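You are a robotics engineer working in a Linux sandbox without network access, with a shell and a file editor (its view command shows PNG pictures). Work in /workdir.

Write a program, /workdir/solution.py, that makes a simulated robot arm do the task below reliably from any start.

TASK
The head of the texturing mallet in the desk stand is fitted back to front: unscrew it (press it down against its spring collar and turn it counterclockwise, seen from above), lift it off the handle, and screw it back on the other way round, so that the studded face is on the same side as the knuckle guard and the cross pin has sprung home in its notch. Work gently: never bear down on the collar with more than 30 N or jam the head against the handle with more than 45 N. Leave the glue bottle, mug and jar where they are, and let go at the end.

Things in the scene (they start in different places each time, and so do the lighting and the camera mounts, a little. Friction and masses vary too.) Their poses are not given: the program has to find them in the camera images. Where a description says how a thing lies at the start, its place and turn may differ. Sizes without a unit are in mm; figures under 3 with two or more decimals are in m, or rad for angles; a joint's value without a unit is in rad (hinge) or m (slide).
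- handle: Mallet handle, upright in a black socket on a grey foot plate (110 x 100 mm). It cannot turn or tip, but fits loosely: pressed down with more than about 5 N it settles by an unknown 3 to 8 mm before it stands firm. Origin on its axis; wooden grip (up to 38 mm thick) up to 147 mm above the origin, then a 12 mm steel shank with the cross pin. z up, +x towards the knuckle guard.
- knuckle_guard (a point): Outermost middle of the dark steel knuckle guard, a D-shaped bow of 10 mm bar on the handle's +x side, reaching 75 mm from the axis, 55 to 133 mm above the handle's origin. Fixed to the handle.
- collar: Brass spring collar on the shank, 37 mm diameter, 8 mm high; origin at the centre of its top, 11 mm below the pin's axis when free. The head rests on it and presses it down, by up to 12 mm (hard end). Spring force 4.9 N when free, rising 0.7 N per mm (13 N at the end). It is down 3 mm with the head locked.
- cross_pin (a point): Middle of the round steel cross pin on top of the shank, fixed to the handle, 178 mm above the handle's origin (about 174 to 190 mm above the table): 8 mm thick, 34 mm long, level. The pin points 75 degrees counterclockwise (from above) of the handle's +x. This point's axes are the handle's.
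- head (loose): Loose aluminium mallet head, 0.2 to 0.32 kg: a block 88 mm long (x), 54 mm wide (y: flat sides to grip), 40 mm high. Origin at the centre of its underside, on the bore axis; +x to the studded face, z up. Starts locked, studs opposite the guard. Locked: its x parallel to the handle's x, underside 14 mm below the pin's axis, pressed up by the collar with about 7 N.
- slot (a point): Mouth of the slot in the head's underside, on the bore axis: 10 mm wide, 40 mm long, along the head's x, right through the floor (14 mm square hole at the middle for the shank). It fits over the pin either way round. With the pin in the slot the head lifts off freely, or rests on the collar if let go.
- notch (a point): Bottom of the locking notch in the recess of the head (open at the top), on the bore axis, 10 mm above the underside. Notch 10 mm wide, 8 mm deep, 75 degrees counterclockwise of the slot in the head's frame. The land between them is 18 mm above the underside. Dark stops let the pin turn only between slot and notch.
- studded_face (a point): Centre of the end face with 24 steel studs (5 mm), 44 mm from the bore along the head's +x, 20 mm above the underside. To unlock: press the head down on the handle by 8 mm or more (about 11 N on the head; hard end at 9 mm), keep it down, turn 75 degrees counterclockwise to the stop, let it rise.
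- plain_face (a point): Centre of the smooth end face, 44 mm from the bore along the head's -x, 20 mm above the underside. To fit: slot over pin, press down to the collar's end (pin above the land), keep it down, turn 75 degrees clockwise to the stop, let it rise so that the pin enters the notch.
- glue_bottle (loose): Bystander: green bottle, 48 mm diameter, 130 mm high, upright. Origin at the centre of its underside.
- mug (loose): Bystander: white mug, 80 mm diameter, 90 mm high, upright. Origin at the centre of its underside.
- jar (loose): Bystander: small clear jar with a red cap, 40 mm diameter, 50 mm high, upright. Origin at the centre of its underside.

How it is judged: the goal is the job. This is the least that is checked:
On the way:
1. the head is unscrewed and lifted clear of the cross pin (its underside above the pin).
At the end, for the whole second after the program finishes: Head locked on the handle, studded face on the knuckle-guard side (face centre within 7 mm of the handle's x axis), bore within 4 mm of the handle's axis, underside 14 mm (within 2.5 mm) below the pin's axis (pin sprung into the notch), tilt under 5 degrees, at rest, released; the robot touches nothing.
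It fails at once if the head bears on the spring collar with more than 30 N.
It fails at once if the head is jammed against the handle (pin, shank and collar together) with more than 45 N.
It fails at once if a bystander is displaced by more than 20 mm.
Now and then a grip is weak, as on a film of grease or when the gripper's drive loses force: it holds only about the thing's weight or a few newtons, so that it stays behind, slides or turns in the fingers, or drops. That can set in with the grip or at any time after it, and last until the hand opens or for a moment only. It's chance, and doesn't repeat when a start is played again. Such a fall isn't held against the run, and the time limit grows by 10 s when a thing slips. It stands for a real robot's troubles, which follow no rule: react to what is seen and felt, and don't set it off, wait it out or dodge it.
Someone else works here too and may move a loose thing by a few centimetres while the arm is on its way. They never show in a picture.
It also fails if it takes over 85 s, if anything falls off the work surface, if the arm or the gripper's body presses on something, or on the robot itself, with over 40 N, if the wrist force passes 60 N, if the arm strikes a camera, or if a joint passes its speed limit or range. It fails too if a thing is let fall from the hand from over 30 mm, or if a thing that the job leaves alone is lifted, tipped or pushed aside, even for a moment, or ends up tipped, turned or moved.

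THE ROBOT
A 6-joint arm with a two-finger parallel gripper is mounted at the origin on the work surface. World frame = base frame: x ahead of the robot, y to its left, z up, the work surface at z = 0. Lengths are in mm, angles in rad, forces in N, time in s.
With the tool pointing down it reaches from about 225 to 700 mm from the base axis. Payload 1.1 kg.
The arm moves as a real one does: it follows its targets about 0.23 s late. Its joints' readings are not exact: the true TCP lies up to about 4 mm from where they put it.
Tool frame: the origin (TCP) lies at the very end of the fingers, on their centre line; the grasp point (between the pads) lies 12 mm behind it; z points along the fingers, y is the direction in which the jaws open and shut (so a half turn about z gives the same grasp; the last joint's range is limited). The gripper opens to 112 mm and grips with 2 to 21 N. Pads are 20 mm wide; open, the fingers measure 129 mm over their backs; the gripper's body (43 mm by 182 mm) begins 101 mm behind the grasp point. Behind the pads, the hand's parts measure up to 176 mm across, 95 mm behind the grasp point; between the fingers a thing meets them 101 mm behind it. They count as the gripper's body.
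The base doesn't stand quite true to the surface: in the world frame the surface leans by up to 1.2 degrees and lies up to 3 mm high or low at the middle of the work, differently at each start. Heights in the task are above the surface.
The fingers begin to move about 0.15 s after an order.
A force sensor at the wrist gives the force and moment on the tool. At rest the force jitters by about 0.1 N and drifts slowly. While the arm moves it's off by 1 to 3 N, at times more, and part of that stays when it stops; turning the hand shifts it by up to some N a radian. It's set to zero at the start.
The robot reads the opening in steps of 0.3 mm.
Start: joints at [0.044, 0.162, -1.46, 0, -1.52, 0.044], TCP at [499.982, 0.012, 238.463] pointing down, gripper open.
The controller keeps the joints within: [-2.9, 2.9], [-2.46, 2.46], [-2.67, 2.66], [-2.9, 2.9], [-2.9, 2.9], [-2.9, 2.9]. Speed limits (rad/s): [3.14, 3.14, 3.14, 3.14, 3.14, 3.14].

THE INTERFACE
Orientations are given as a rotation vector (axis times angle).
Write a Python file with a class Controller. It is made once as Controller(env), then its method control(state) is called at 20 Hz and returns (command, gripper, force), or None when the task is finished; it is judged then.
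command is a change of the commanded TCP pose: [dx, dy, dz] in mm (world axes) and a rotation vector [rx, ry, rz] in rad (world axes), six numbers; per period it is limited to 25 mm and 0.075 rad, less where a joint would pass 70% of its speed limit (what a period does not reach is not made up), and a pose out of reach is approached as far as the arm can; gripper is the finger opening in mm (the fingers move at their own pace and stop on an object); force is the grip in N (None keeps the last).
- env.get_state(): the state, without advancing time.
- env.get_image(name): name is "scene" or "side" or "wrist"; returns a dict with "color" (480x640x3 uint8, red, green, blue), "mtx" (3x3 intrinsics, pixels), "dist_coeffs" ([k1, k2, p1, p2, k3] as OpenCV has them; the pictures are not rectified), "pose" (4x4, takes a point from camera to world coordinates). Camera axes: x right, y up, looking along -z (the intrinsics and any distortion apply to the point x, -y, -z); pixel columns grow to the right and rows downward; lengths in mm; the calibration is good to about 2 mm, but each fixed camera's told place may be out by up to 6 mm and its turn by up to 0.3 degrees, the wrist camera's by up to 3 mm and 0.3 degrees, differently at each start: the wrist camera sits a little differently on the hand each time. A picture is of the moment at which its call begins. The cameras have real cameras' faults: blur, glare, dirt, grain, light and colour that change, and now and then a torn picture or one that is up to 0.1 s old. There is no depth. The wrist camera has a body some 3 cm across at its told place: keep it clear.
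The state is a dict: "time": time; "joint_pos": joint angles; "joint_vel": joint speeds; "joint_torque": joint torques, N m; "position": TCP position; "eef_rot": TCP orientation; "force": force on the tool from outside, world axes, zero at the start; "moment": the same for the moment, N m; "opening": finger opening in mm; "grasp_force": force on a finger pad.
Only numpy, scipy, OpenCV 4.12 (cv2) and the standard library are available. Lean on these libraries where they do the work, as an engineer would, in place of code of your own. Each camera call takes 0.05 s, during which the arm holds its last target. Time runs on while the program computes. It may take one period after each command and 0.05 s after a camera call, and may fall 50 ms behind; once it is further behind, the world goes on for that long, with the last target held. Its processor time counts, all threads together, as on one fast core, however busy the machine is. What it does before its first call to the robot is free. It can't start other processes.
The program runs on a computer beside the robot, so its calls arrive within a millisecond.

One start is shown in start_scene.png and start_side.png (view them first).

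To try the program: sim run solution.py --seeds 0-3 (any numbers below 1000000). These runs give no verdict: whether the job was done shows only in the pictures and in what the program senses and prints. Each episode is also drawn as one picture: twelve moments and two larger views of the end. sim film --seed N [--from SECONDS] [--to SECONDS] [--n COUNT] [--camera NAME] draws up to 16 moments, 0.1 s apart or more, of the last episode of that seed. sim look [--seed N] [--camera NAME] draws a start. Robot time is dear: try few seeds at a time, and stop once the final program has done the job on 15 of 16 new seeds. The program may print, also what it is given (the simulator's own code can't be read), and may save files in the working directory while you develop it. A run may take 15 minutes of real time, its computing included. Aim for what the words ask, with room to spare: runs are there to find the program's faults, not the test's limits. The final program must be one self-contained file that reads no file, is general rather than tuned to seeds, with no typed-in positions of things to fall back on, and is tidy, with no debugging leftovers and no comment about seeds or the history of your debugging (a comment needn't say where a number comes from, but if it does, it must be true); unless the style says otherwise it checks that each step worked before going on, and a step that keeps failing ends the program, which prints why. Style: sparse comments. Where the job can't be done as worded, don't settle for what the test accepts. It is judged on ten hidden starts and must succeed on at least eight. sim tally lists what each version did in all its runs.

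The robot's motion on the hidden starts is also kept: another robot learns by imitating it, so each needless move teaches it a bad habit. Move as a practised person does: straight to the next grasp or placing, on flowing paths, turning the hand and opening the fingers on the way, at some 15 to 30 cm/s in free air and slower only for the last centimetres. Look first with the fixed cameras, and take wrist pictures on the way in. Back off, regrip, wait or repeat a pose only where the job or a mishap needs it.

View /workdir/start_scene.png

View /workdir/start_side.png

```bash
cd /workdir; ls -la; sim --help; nproc; python3 -c "import cv2,scipy,numpy;print(cv2.__version__,scipy.__version__,numpy.__version__)"
```

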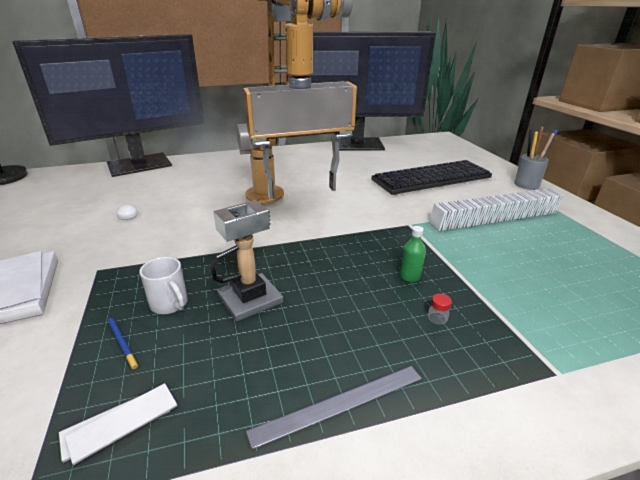

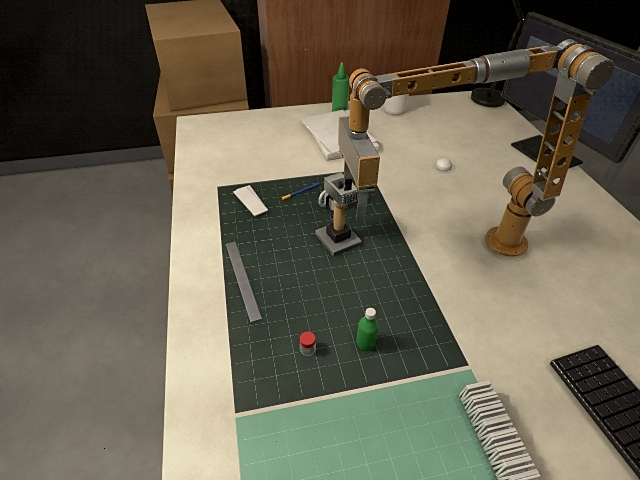

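```text
total 836
drwxr-xr-x  3 agent agent   4096 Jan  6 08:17 .
drwxr-xr-x 23 root  root    4096 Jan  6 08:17 ..
drwxr-xr-x  2 agent agent   4096 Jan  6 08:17 pics
-rw-r--r--  1 agent agent 394646 Jan  1  1970 start_scene.png
-rw-r--r--  1 agent agent 443185 Jan  1  1970 start_side.png
usage: sim [-h] {run,look,film,tally} ...

positional arguments:
  {run,look,film,tally}

options:
  -h, --help            show this help message and exit
4
4.12.0 1.16.1 2.3.5
```

```bash
cd /workdir; for c in run look film tally; do sim $c --help; done; for s in 1 2 3; do sim look --seed $s; done; sim look --seed 1 --camera wrist; ls pics
```

```text
usage: sim run [-h] [--seeds SEEDS] [--film] program

positional arguments:
  program

options:
  -h, --help     show this help message and exit
  --seeds SEEDS
  --film
usage: sim look [-h] [--seed SEED] [--camera CAMERA]

options:
  -h, --help       show this help message and exit
  --seed SEED
  --camera CAMERA
usage: sim film [-h] [--seed SEED] [--from START] [--to STOP] [--n N]
                [--camera CAMERA]

options:
  -h, --help       show this help message and exit
  --seed SEED
  --from START
  --to STOP
  --n N
  --camera CAMERA
usage: sim tally [-h] [program]

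positional arguments:
  program

options:
  -h, --help  show this help message and exit
picture: /workdir/pics/look_1.png
picture: /workdir/pics/look_2.png
picture: /workdir/pics/look_3.png
picture: /workdir/pics/look_4.png
look_1.png
look_2.png
look_3.png
look_4.png
```

View /workdir/pics/look_1.png

View /workdir/pics/look_2.png

View /workdir/pics/look_3.png

View /workdir/pics/look_4.png

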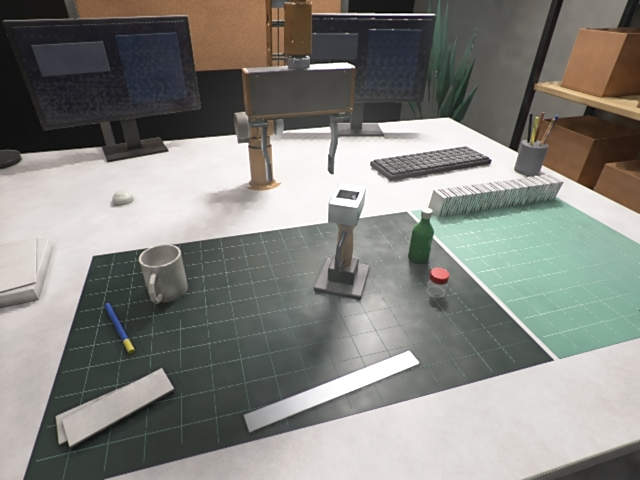

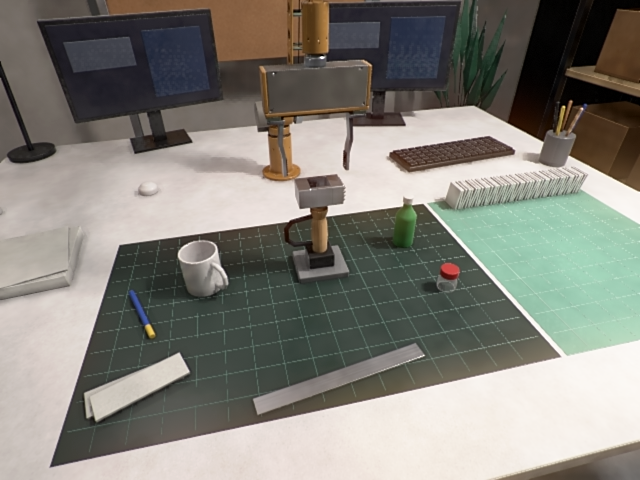

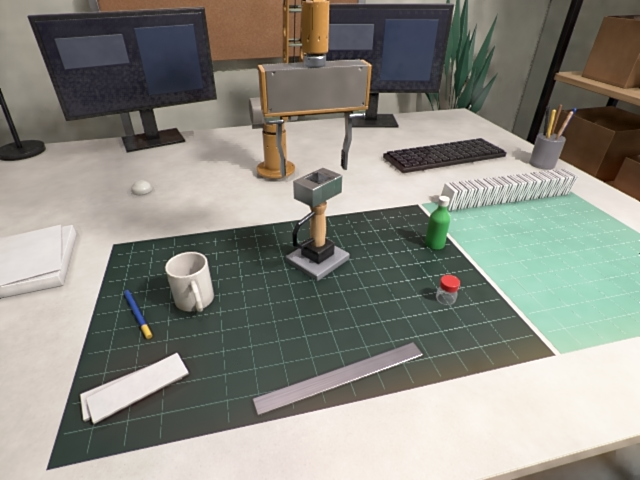

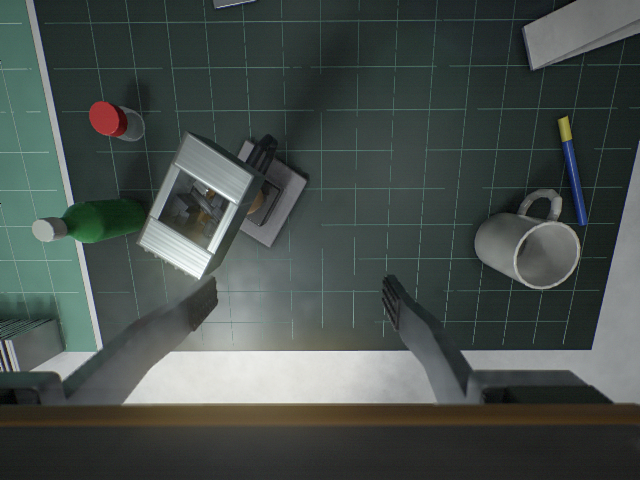

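```bash
cd /workdir; mkdir -p data; cat > grab.py <<'E'
import numpy as np, pickle, time, os
class Controller:
    def __init__(s, env):
        s.env=env
    def control(s, st):
        d={n:s.env.get_image(n) for n in ("scene","side","wrist")}
        d['state']=st
        k=len(os.listdir('/workdir/data'))
        pickle.dump(d,open(f'/workdir/data/s{time.time_ns()}_{k}.pkl','wb'))
        np.set_printoptions(precision=3,suppress=True)
        if k==0:
            print(st)
            for n in ("scene","side","wrist"): print(n,d[n]['mtx'],d[n]['dist_coeffs'],d[n]['pose'],sep='\n')
        return None
E
time sim run grab.py --seeds 0-11; ls data pics
```

```text
seed 0: ran (1.45 s)
  peaks (forces smoothed over 0.04 s; joint_speed as a share of its limit): {'wrist_N': 0.15, 'joint_speed': 0.0}
seed 1: ran (1.45 s)
  peaks (forces smoothed over 0.04 s; joint_speed as a share of its limit): {'wrist_N': 0.0, 'joint_speed': 0.0}
seed 2: ran (1.45 s)
  peaks (forces smoothed over 0.04 s; joint_speed as a share of its limit): {'wrist_N': 0.27, 'joint_speed': 0.0}
  printed:
    {'time': 0.0, 'joint_pos': array([ 0.046,  0.162, -1.467,  0.003, -1.517,  0.042]), 'joint_vel': array([-0.005, -0.001,  0.001, -0.002,  0.   , -0.001]), 'joint_torque': array([ -0.161, -12.06 ,   7.703,  -0.462,  -0.034,  -0.008]), 'position': array([498.672,   2.093, 235.458]), 'eef_rot': array([-3.139, -0.007,  0.006]), 'force': array([0., 0., 0.]), 'moment': array([-0.   ,  0.001,  0.001]), 'grasp_force': 0.0, 'opening': 111.616}
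    scene
    [[393.66   0.   311.07]
     [  0.   392.64 241.75]
     [  0.     0.     1.  ]]
    [-0.051  0.054 -0.     0.001 -0.017]
    [[   0.213   -0.566    0.796 1178.274]
     [   0.977    0.127   -0.171 -150.411]
     [  -0.004    0.815    0.58   559.566]
     [   0.       0.       0.       1.   ]]
    side
    [[432.113   0.    324.153]
     [  0.    431.567 239.787]
     [  0.      0.      1.   ]]
    [-0.056  0.064  0.001  0.001 -0.021]
    [[ -0.98   -0.139   0.144 755.932]
     [  0.2    -0.688   0.698 801.293]
     [  0.002   0.713   0.701 952.546]
     [  0.      0.      0.      1.   ]]
    wrist
    [[269.56   0.   325.06]
     [  0.   288.4  247.22]
     [  0.     0.     1.  ]]
    [0. 0. 0. 0. 0.]
    [[  0.004   0.972   0.236 567.725]
     [ -1.      0.005  -0.002 -12.695]
     [ -0.003  -0.236   0.972 408.49 ]
     [  0.      0.      0.      1.   ]]
seed 3: ran (1.45 s)
  peaks (forces smoothed over 0.04 s; joint_speed as a share of its limit): {'wrist_N': 0.03, 'joint_speed': 0.0}
seed 4: ran (1.45 s)
  peaks (forces smoothed over 0.04 s; joint_speed as a share of its limit): {'wrist_N': 0.01, 'joint_speed': 0.0}
seed 5: ran (1.45 s)
  peaks (forces smoothed over 0.04 s; joint_speed as a share of its limit): {'wrist_N': 0.16, 'joint_speed': 0.0}
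seed 6: ran (1.45 s)
  peaks (forces smoothed over 0.04 s; joint_speed as a share of its limit): {'wrist_N': 0.05, 'joint_speed': 0.0}
seed 7: ran (1.45 s)
  peaks (forces smoothed over 0.04 s; joint_speed as a share of its limit): {'wrist_N': 0.33, 'joint_speed': 0.0}
seed 8: ran (1.45 s)
  peaks (forces smoothed over 0.04 s; joint_speed as a share of its limit): {'wrist_N': 0.01, 'joint_speed': 0.0}
seed 9: ran (1.45 s)
  peaks (forces smoothed over 0.04 s; joint_speed as a share of its limit): {'wrist_N': 0.08, 'joint_speed': 0.0}
seed 10: ran (1.45 s)
  peaks (forces smoothed over 0.04 s; joint_speed as a share of its limit): {'wrist_N': 0.46, 'joint_speed': 0.0}
seed 11: ran (1.45 s)
  peaks (forces smoothed over 0.04 s; joint_speed as a share of its limit): {'wrist_N': 0.11, 'joint_speed': 0.0}
12 run
data:
s1799223655003945893_0.pkl
s1799223655268045477_1.pkl
s1799223655465993372_2.pkl
s1799223656412425362_3.pkl
s1799223659487284364_4.pkl
s1799223660480650174_5.pkl
s1799223660926227158_6.pkl
s1799223661896397234_7.pkl
s1799223664566378782_8.pkl
s1799223665407790836_9.pkl
s1799223665881696082_10.pkl
s1799223666631196969_11.pkl

pics:
look_1.png
look_2.png
look_3.png
look_4.png

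real	0m16.313s
user	0m0.018s
sys	0m0.021s
```

```bash
cd /workdir; cat > mont.py <<'E'
import pickle,glob,cv2,numpy as np
np.set_printoptions(precision=3,suppress=True,linewidth=150)
D=[pickle.load(open(f,'rb')) for f in sorted(glob.glob('data/*.pkl'))]
for n in ('scene','side','wrist'):
    ims=[d[n]['color'][:,:,::-1] for d in D]
    if n=='scene': ims=[cv2.resize(i[130:370,160:480],None,fx=1.5,fy=1.5,interpolation=cv2.INTER_CUBIC) for i in ims]
    elif n=='side': ims=[cv2.resize(i[130:370,180:500],None,fx=1.5,fy=1.5,interpolation=cv2.INTER_CUBIC) for i in ims]
    else: ims=[cv2.resize(i,(480,360),interpolation=cv2.INTER_AREA) for i in ims]
    cv2.imwrite(f'm_{n}.png',np.vstack([np.hstack(ims[i:i+4]) for i in range(0,12,4)]))
from scipy.spatial.transform import Rotation as R
for d in D:
    s=d['state'];T=np.eye(4);T[:3,:3]=R.from_rotvec(s['eef_rot']).as_matrix();T[:3,3]=s['position']
    X=np.linalg.inv(T)@d['wrist']['pose']
    print(s['position'],s['eef_rot'],X[:3,3],R.from_matrix(X[:3,:3]).as_rotvec(),d['wrist']['mtx'][[0,1,0,1],[0,1,2,2]])
E
python3 mont.py
```

View /workdir/m_scene.png

View /workdir/m_side.png

View /workdir/m_wrist.png

```text
[498.672   2.093 235.458] [-3.139 -0.007  0.006] [  68.343   14.613 -173.328] [2.098 2.097 0.247] [269.56 288.4  325.06 247.22]
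[496.66    0.865 235.481] [-3.139 -0.     0.016] [  68.345   14.625 -173.327] [2.098 2.097 0.247] [269.56 288.4  325.06 247.22]
[498.7     2.094 235.45 ] [-3.139 -0.004  0.006] [  68.344   14.631 -173.327] [2.098 2.097 0.247] [269.56 288.4  325.06 247.22]
[498.666   2.15  235.459] [-3.139 -0.005  0.006] [  68.345   14.639 -173.321] [2.098 2.097 0.247] [269.56 288.4  325.06 247.22]
[497.057   0.18  235.476] [-3.139  0.002  0.014] [  68.33    14.628 -173.32 ] [2.098 2.097 0.247] [269.56 288.4  325.06 247.22]
[496.663   1.99  235.482] [-3.139 -0.004  0.016] [  68.347   14.612 -173.325] [2.098 2.097 0.247] [269.56 288.4  325.06 247.22]
[498.567   2.175 235.457] [-3.139 -0.007  0.006] [  68.344   14.603 -173.326] [2.098 2.097 0.247] [269.56 288.4  325.06 247.22]
[498.678   2.082 235.458] [-3.139 -0.007  0.006] [  68.347   14.601 -173.328] [2.098 2.097 0.247] [269.56 288.4  325.06 247.22]
[498.605   0.636 235.46 ] [-3.139  0.001  0.006] [  68.342   14.622 -173.331] [2.098 2.097 0.247] [269.56 288.4  325.06 247.22]
[496.672  -0.447 235.485] [-3.139  0.004  0.016] [  68.346   14.618 -173.321] [2.098 2.097 0.247] [269.56 288.4  325.06 247.22]
[496.919   1.948 233.878] [-3.139 -0.005  0.02 ] [  68.325   14.61  -173.288] [2.098 2.097 0.247] [269.56 288.4  325.06 247.22]
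[497.714  -0.381 235.458] [-3.139  0.004  0.011] [  68.341   14.646 -173.332] [2.098 2.097 0.247] [269.56 288.4  325.06 247.22]
```

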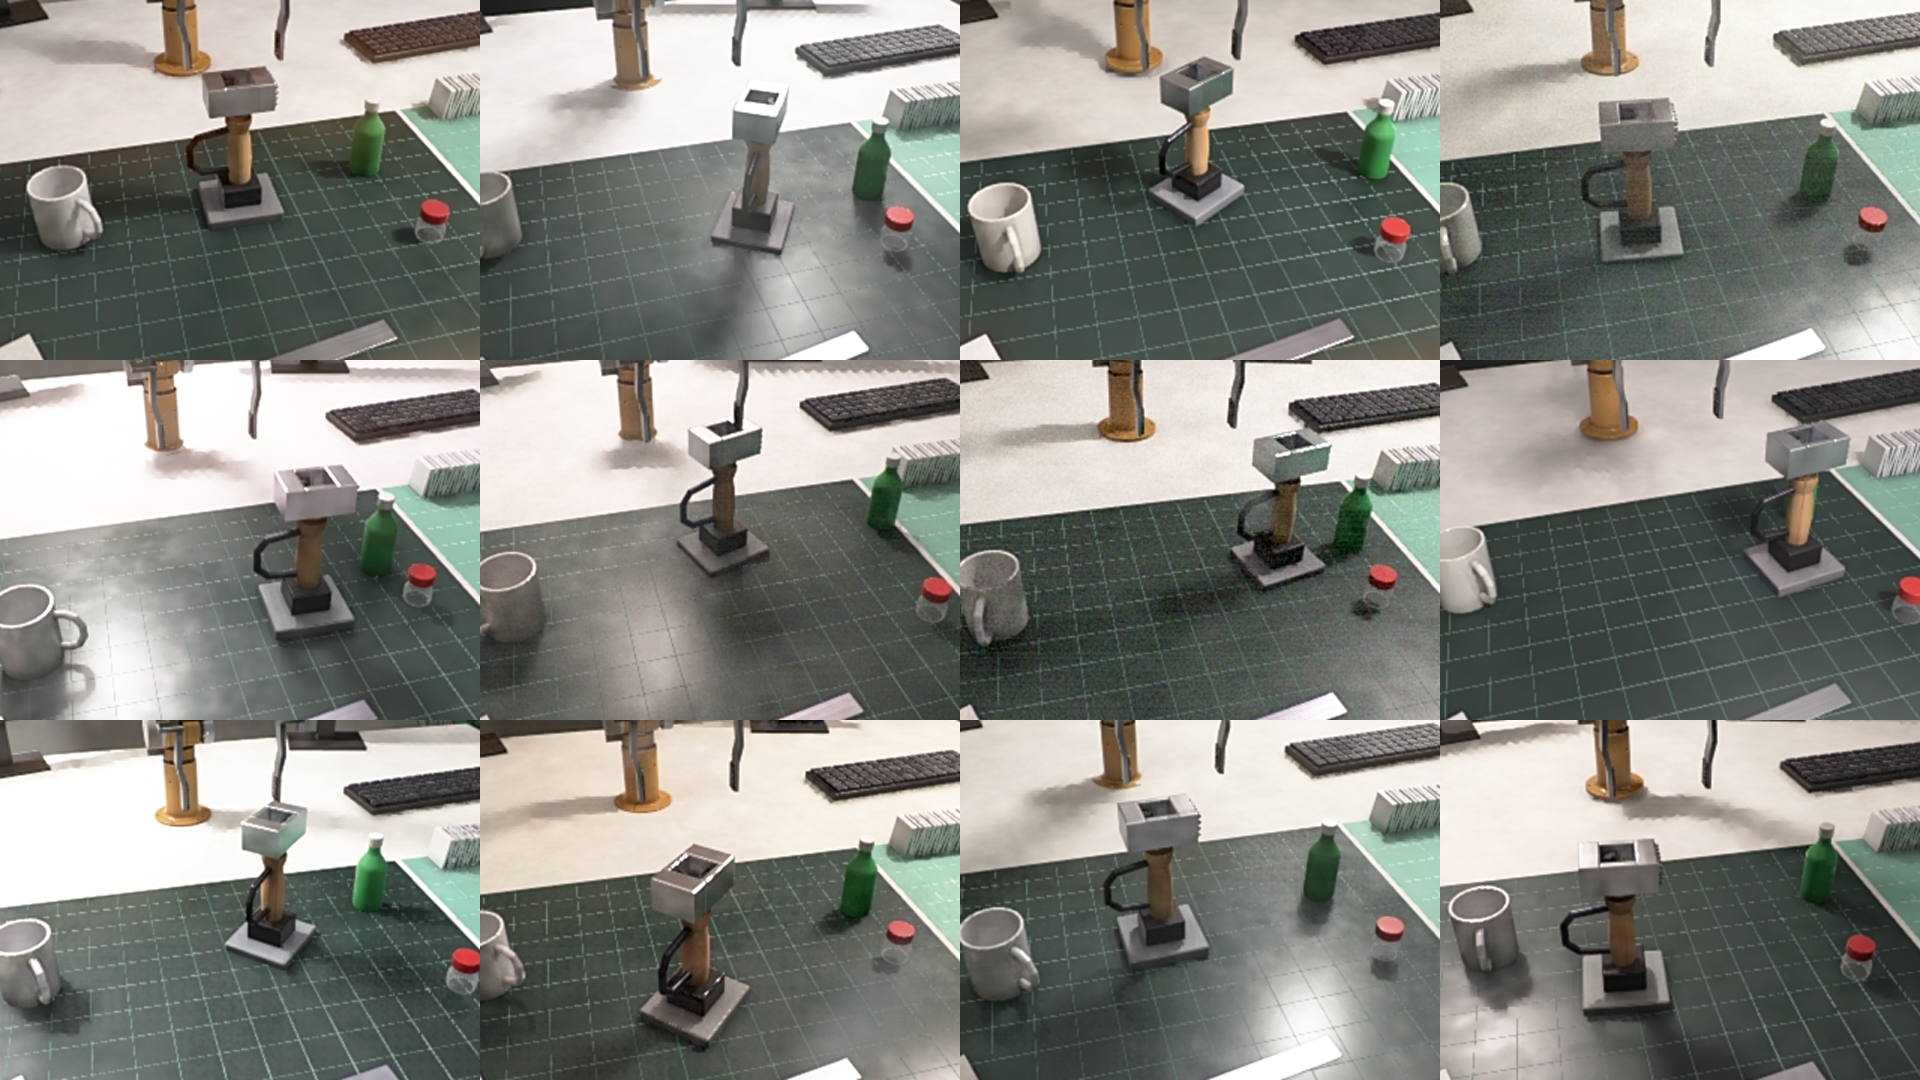

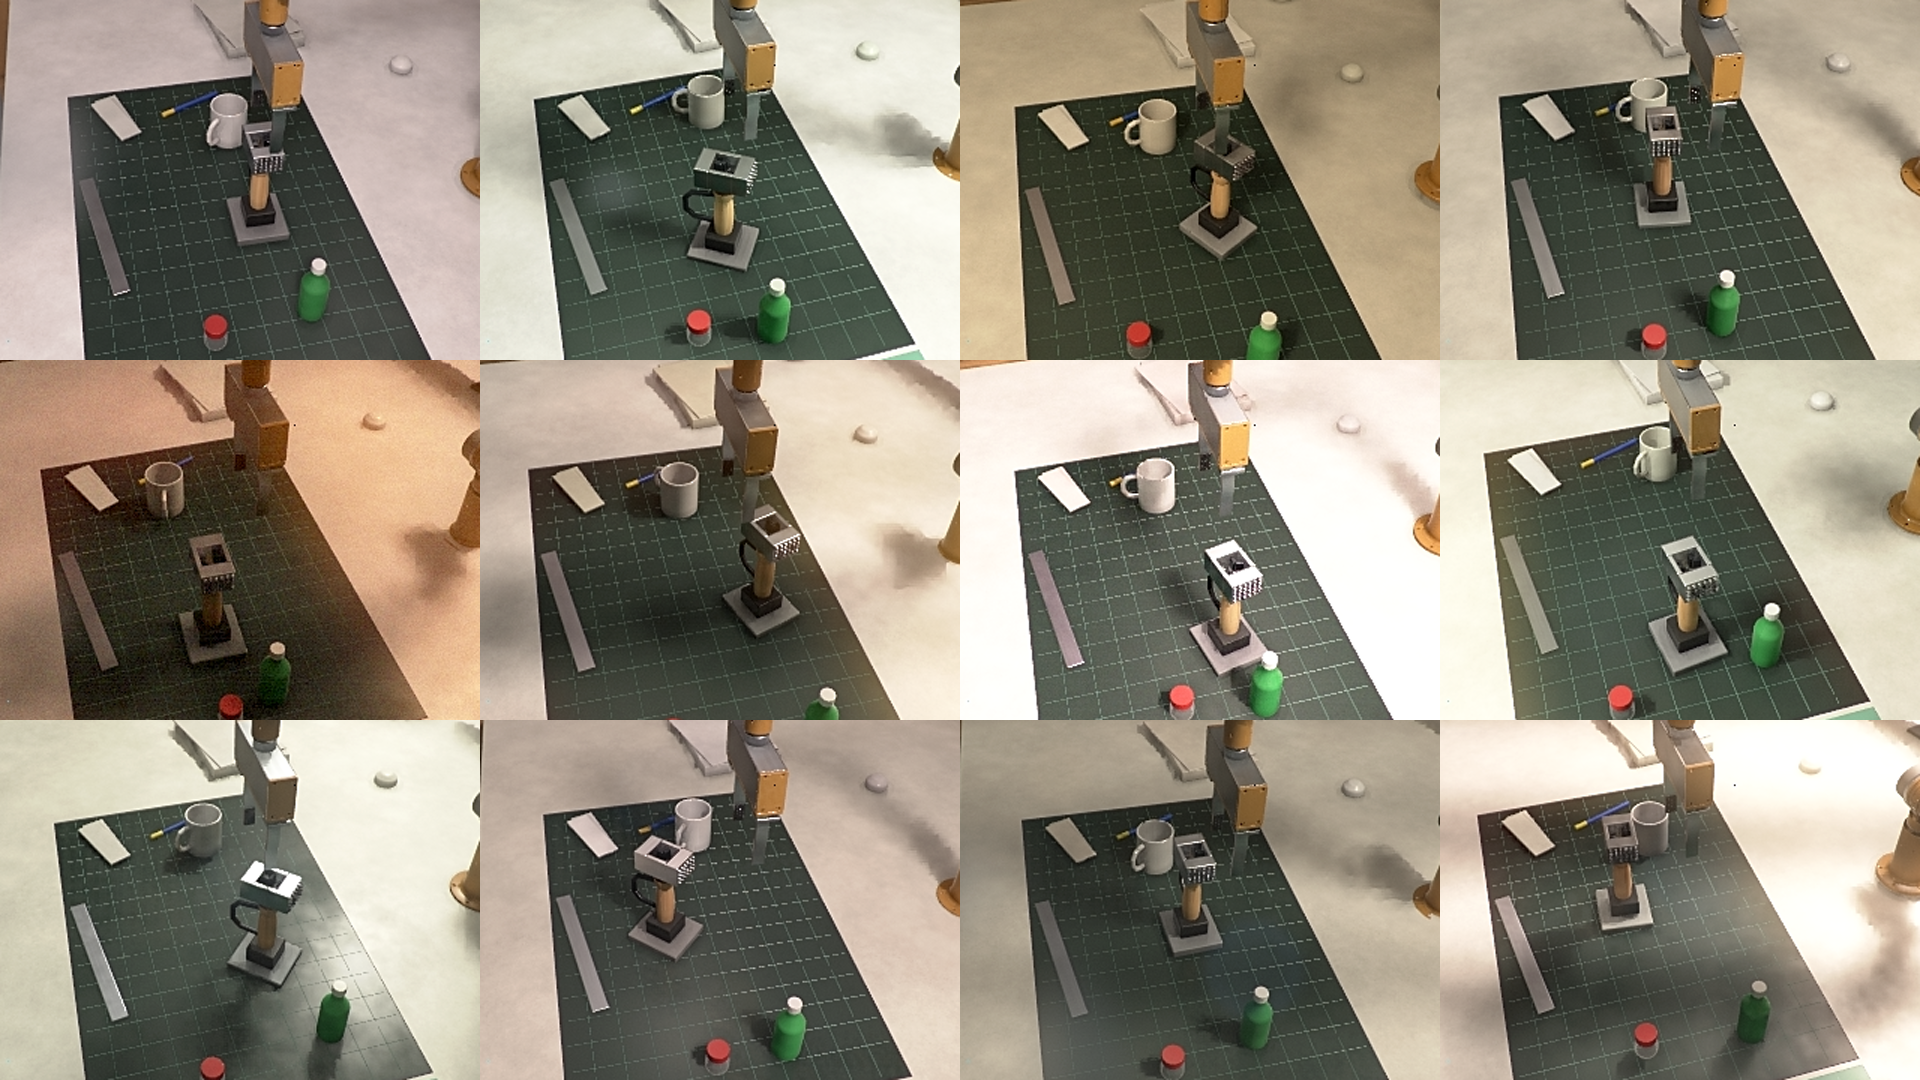

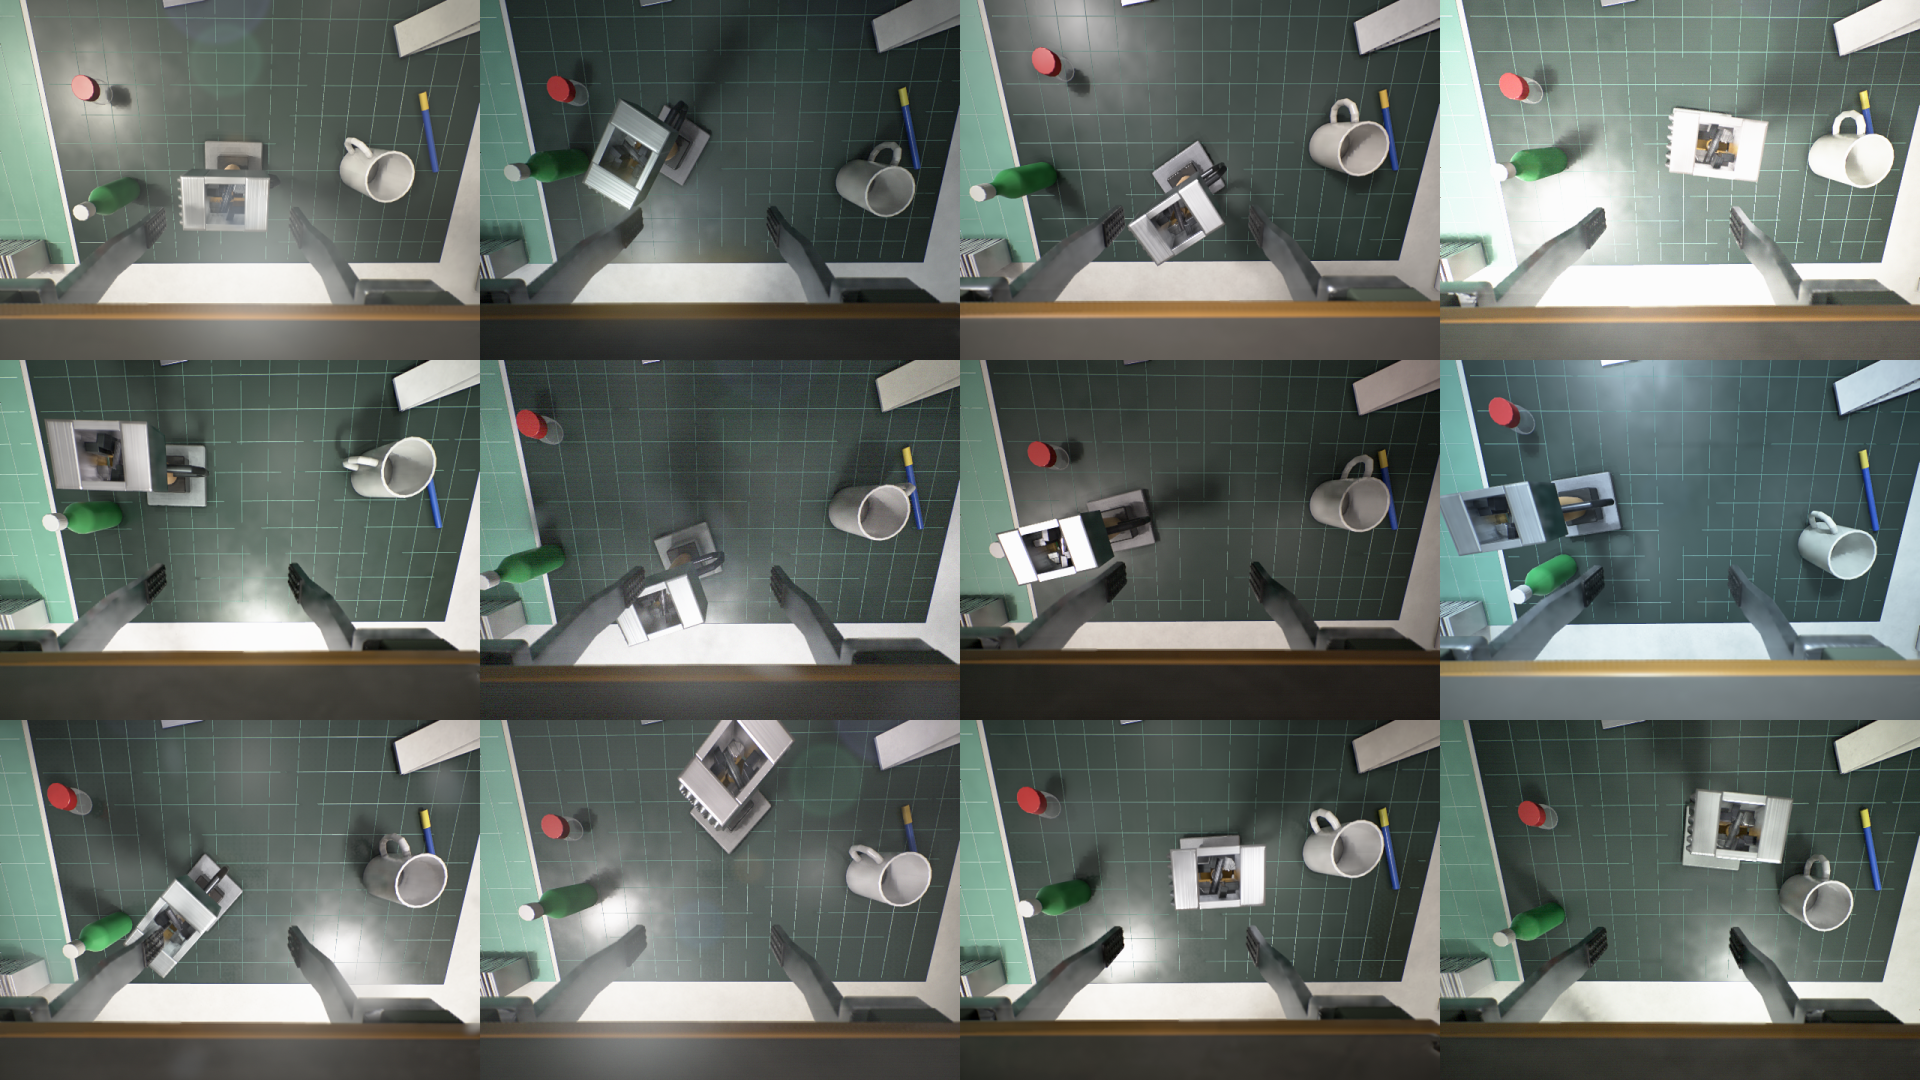

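```bash
cd /workdir; cat > z.py <<'E'
import pickle,glob,cv2,numpy as np
D=[pickle.load(open(f,'rb')) for f in sorted(glob.glob('data/*.pkl'))]
def c(i,n,x,y,h=80,f=4): return cv2.resize(D[i][n]['color'][y-h:y+h,x-h:x+h,::-1],None,fx=f,fy=f,interpolation=cv2.INTER_CUBIC)
cv2.imwrite('z.png',np.vstack([np.hstack([c(3,'wrist',370,195),c(10,'wrist',345,210),c(11,'wrist',395,145)]),np.hstack([c(11,'scene',282,265,64,5),c(1,'side',342,268,64,5),c(3,'wrist',180,310)])]))
E
python3 z.py
```

View /workdir/z.png

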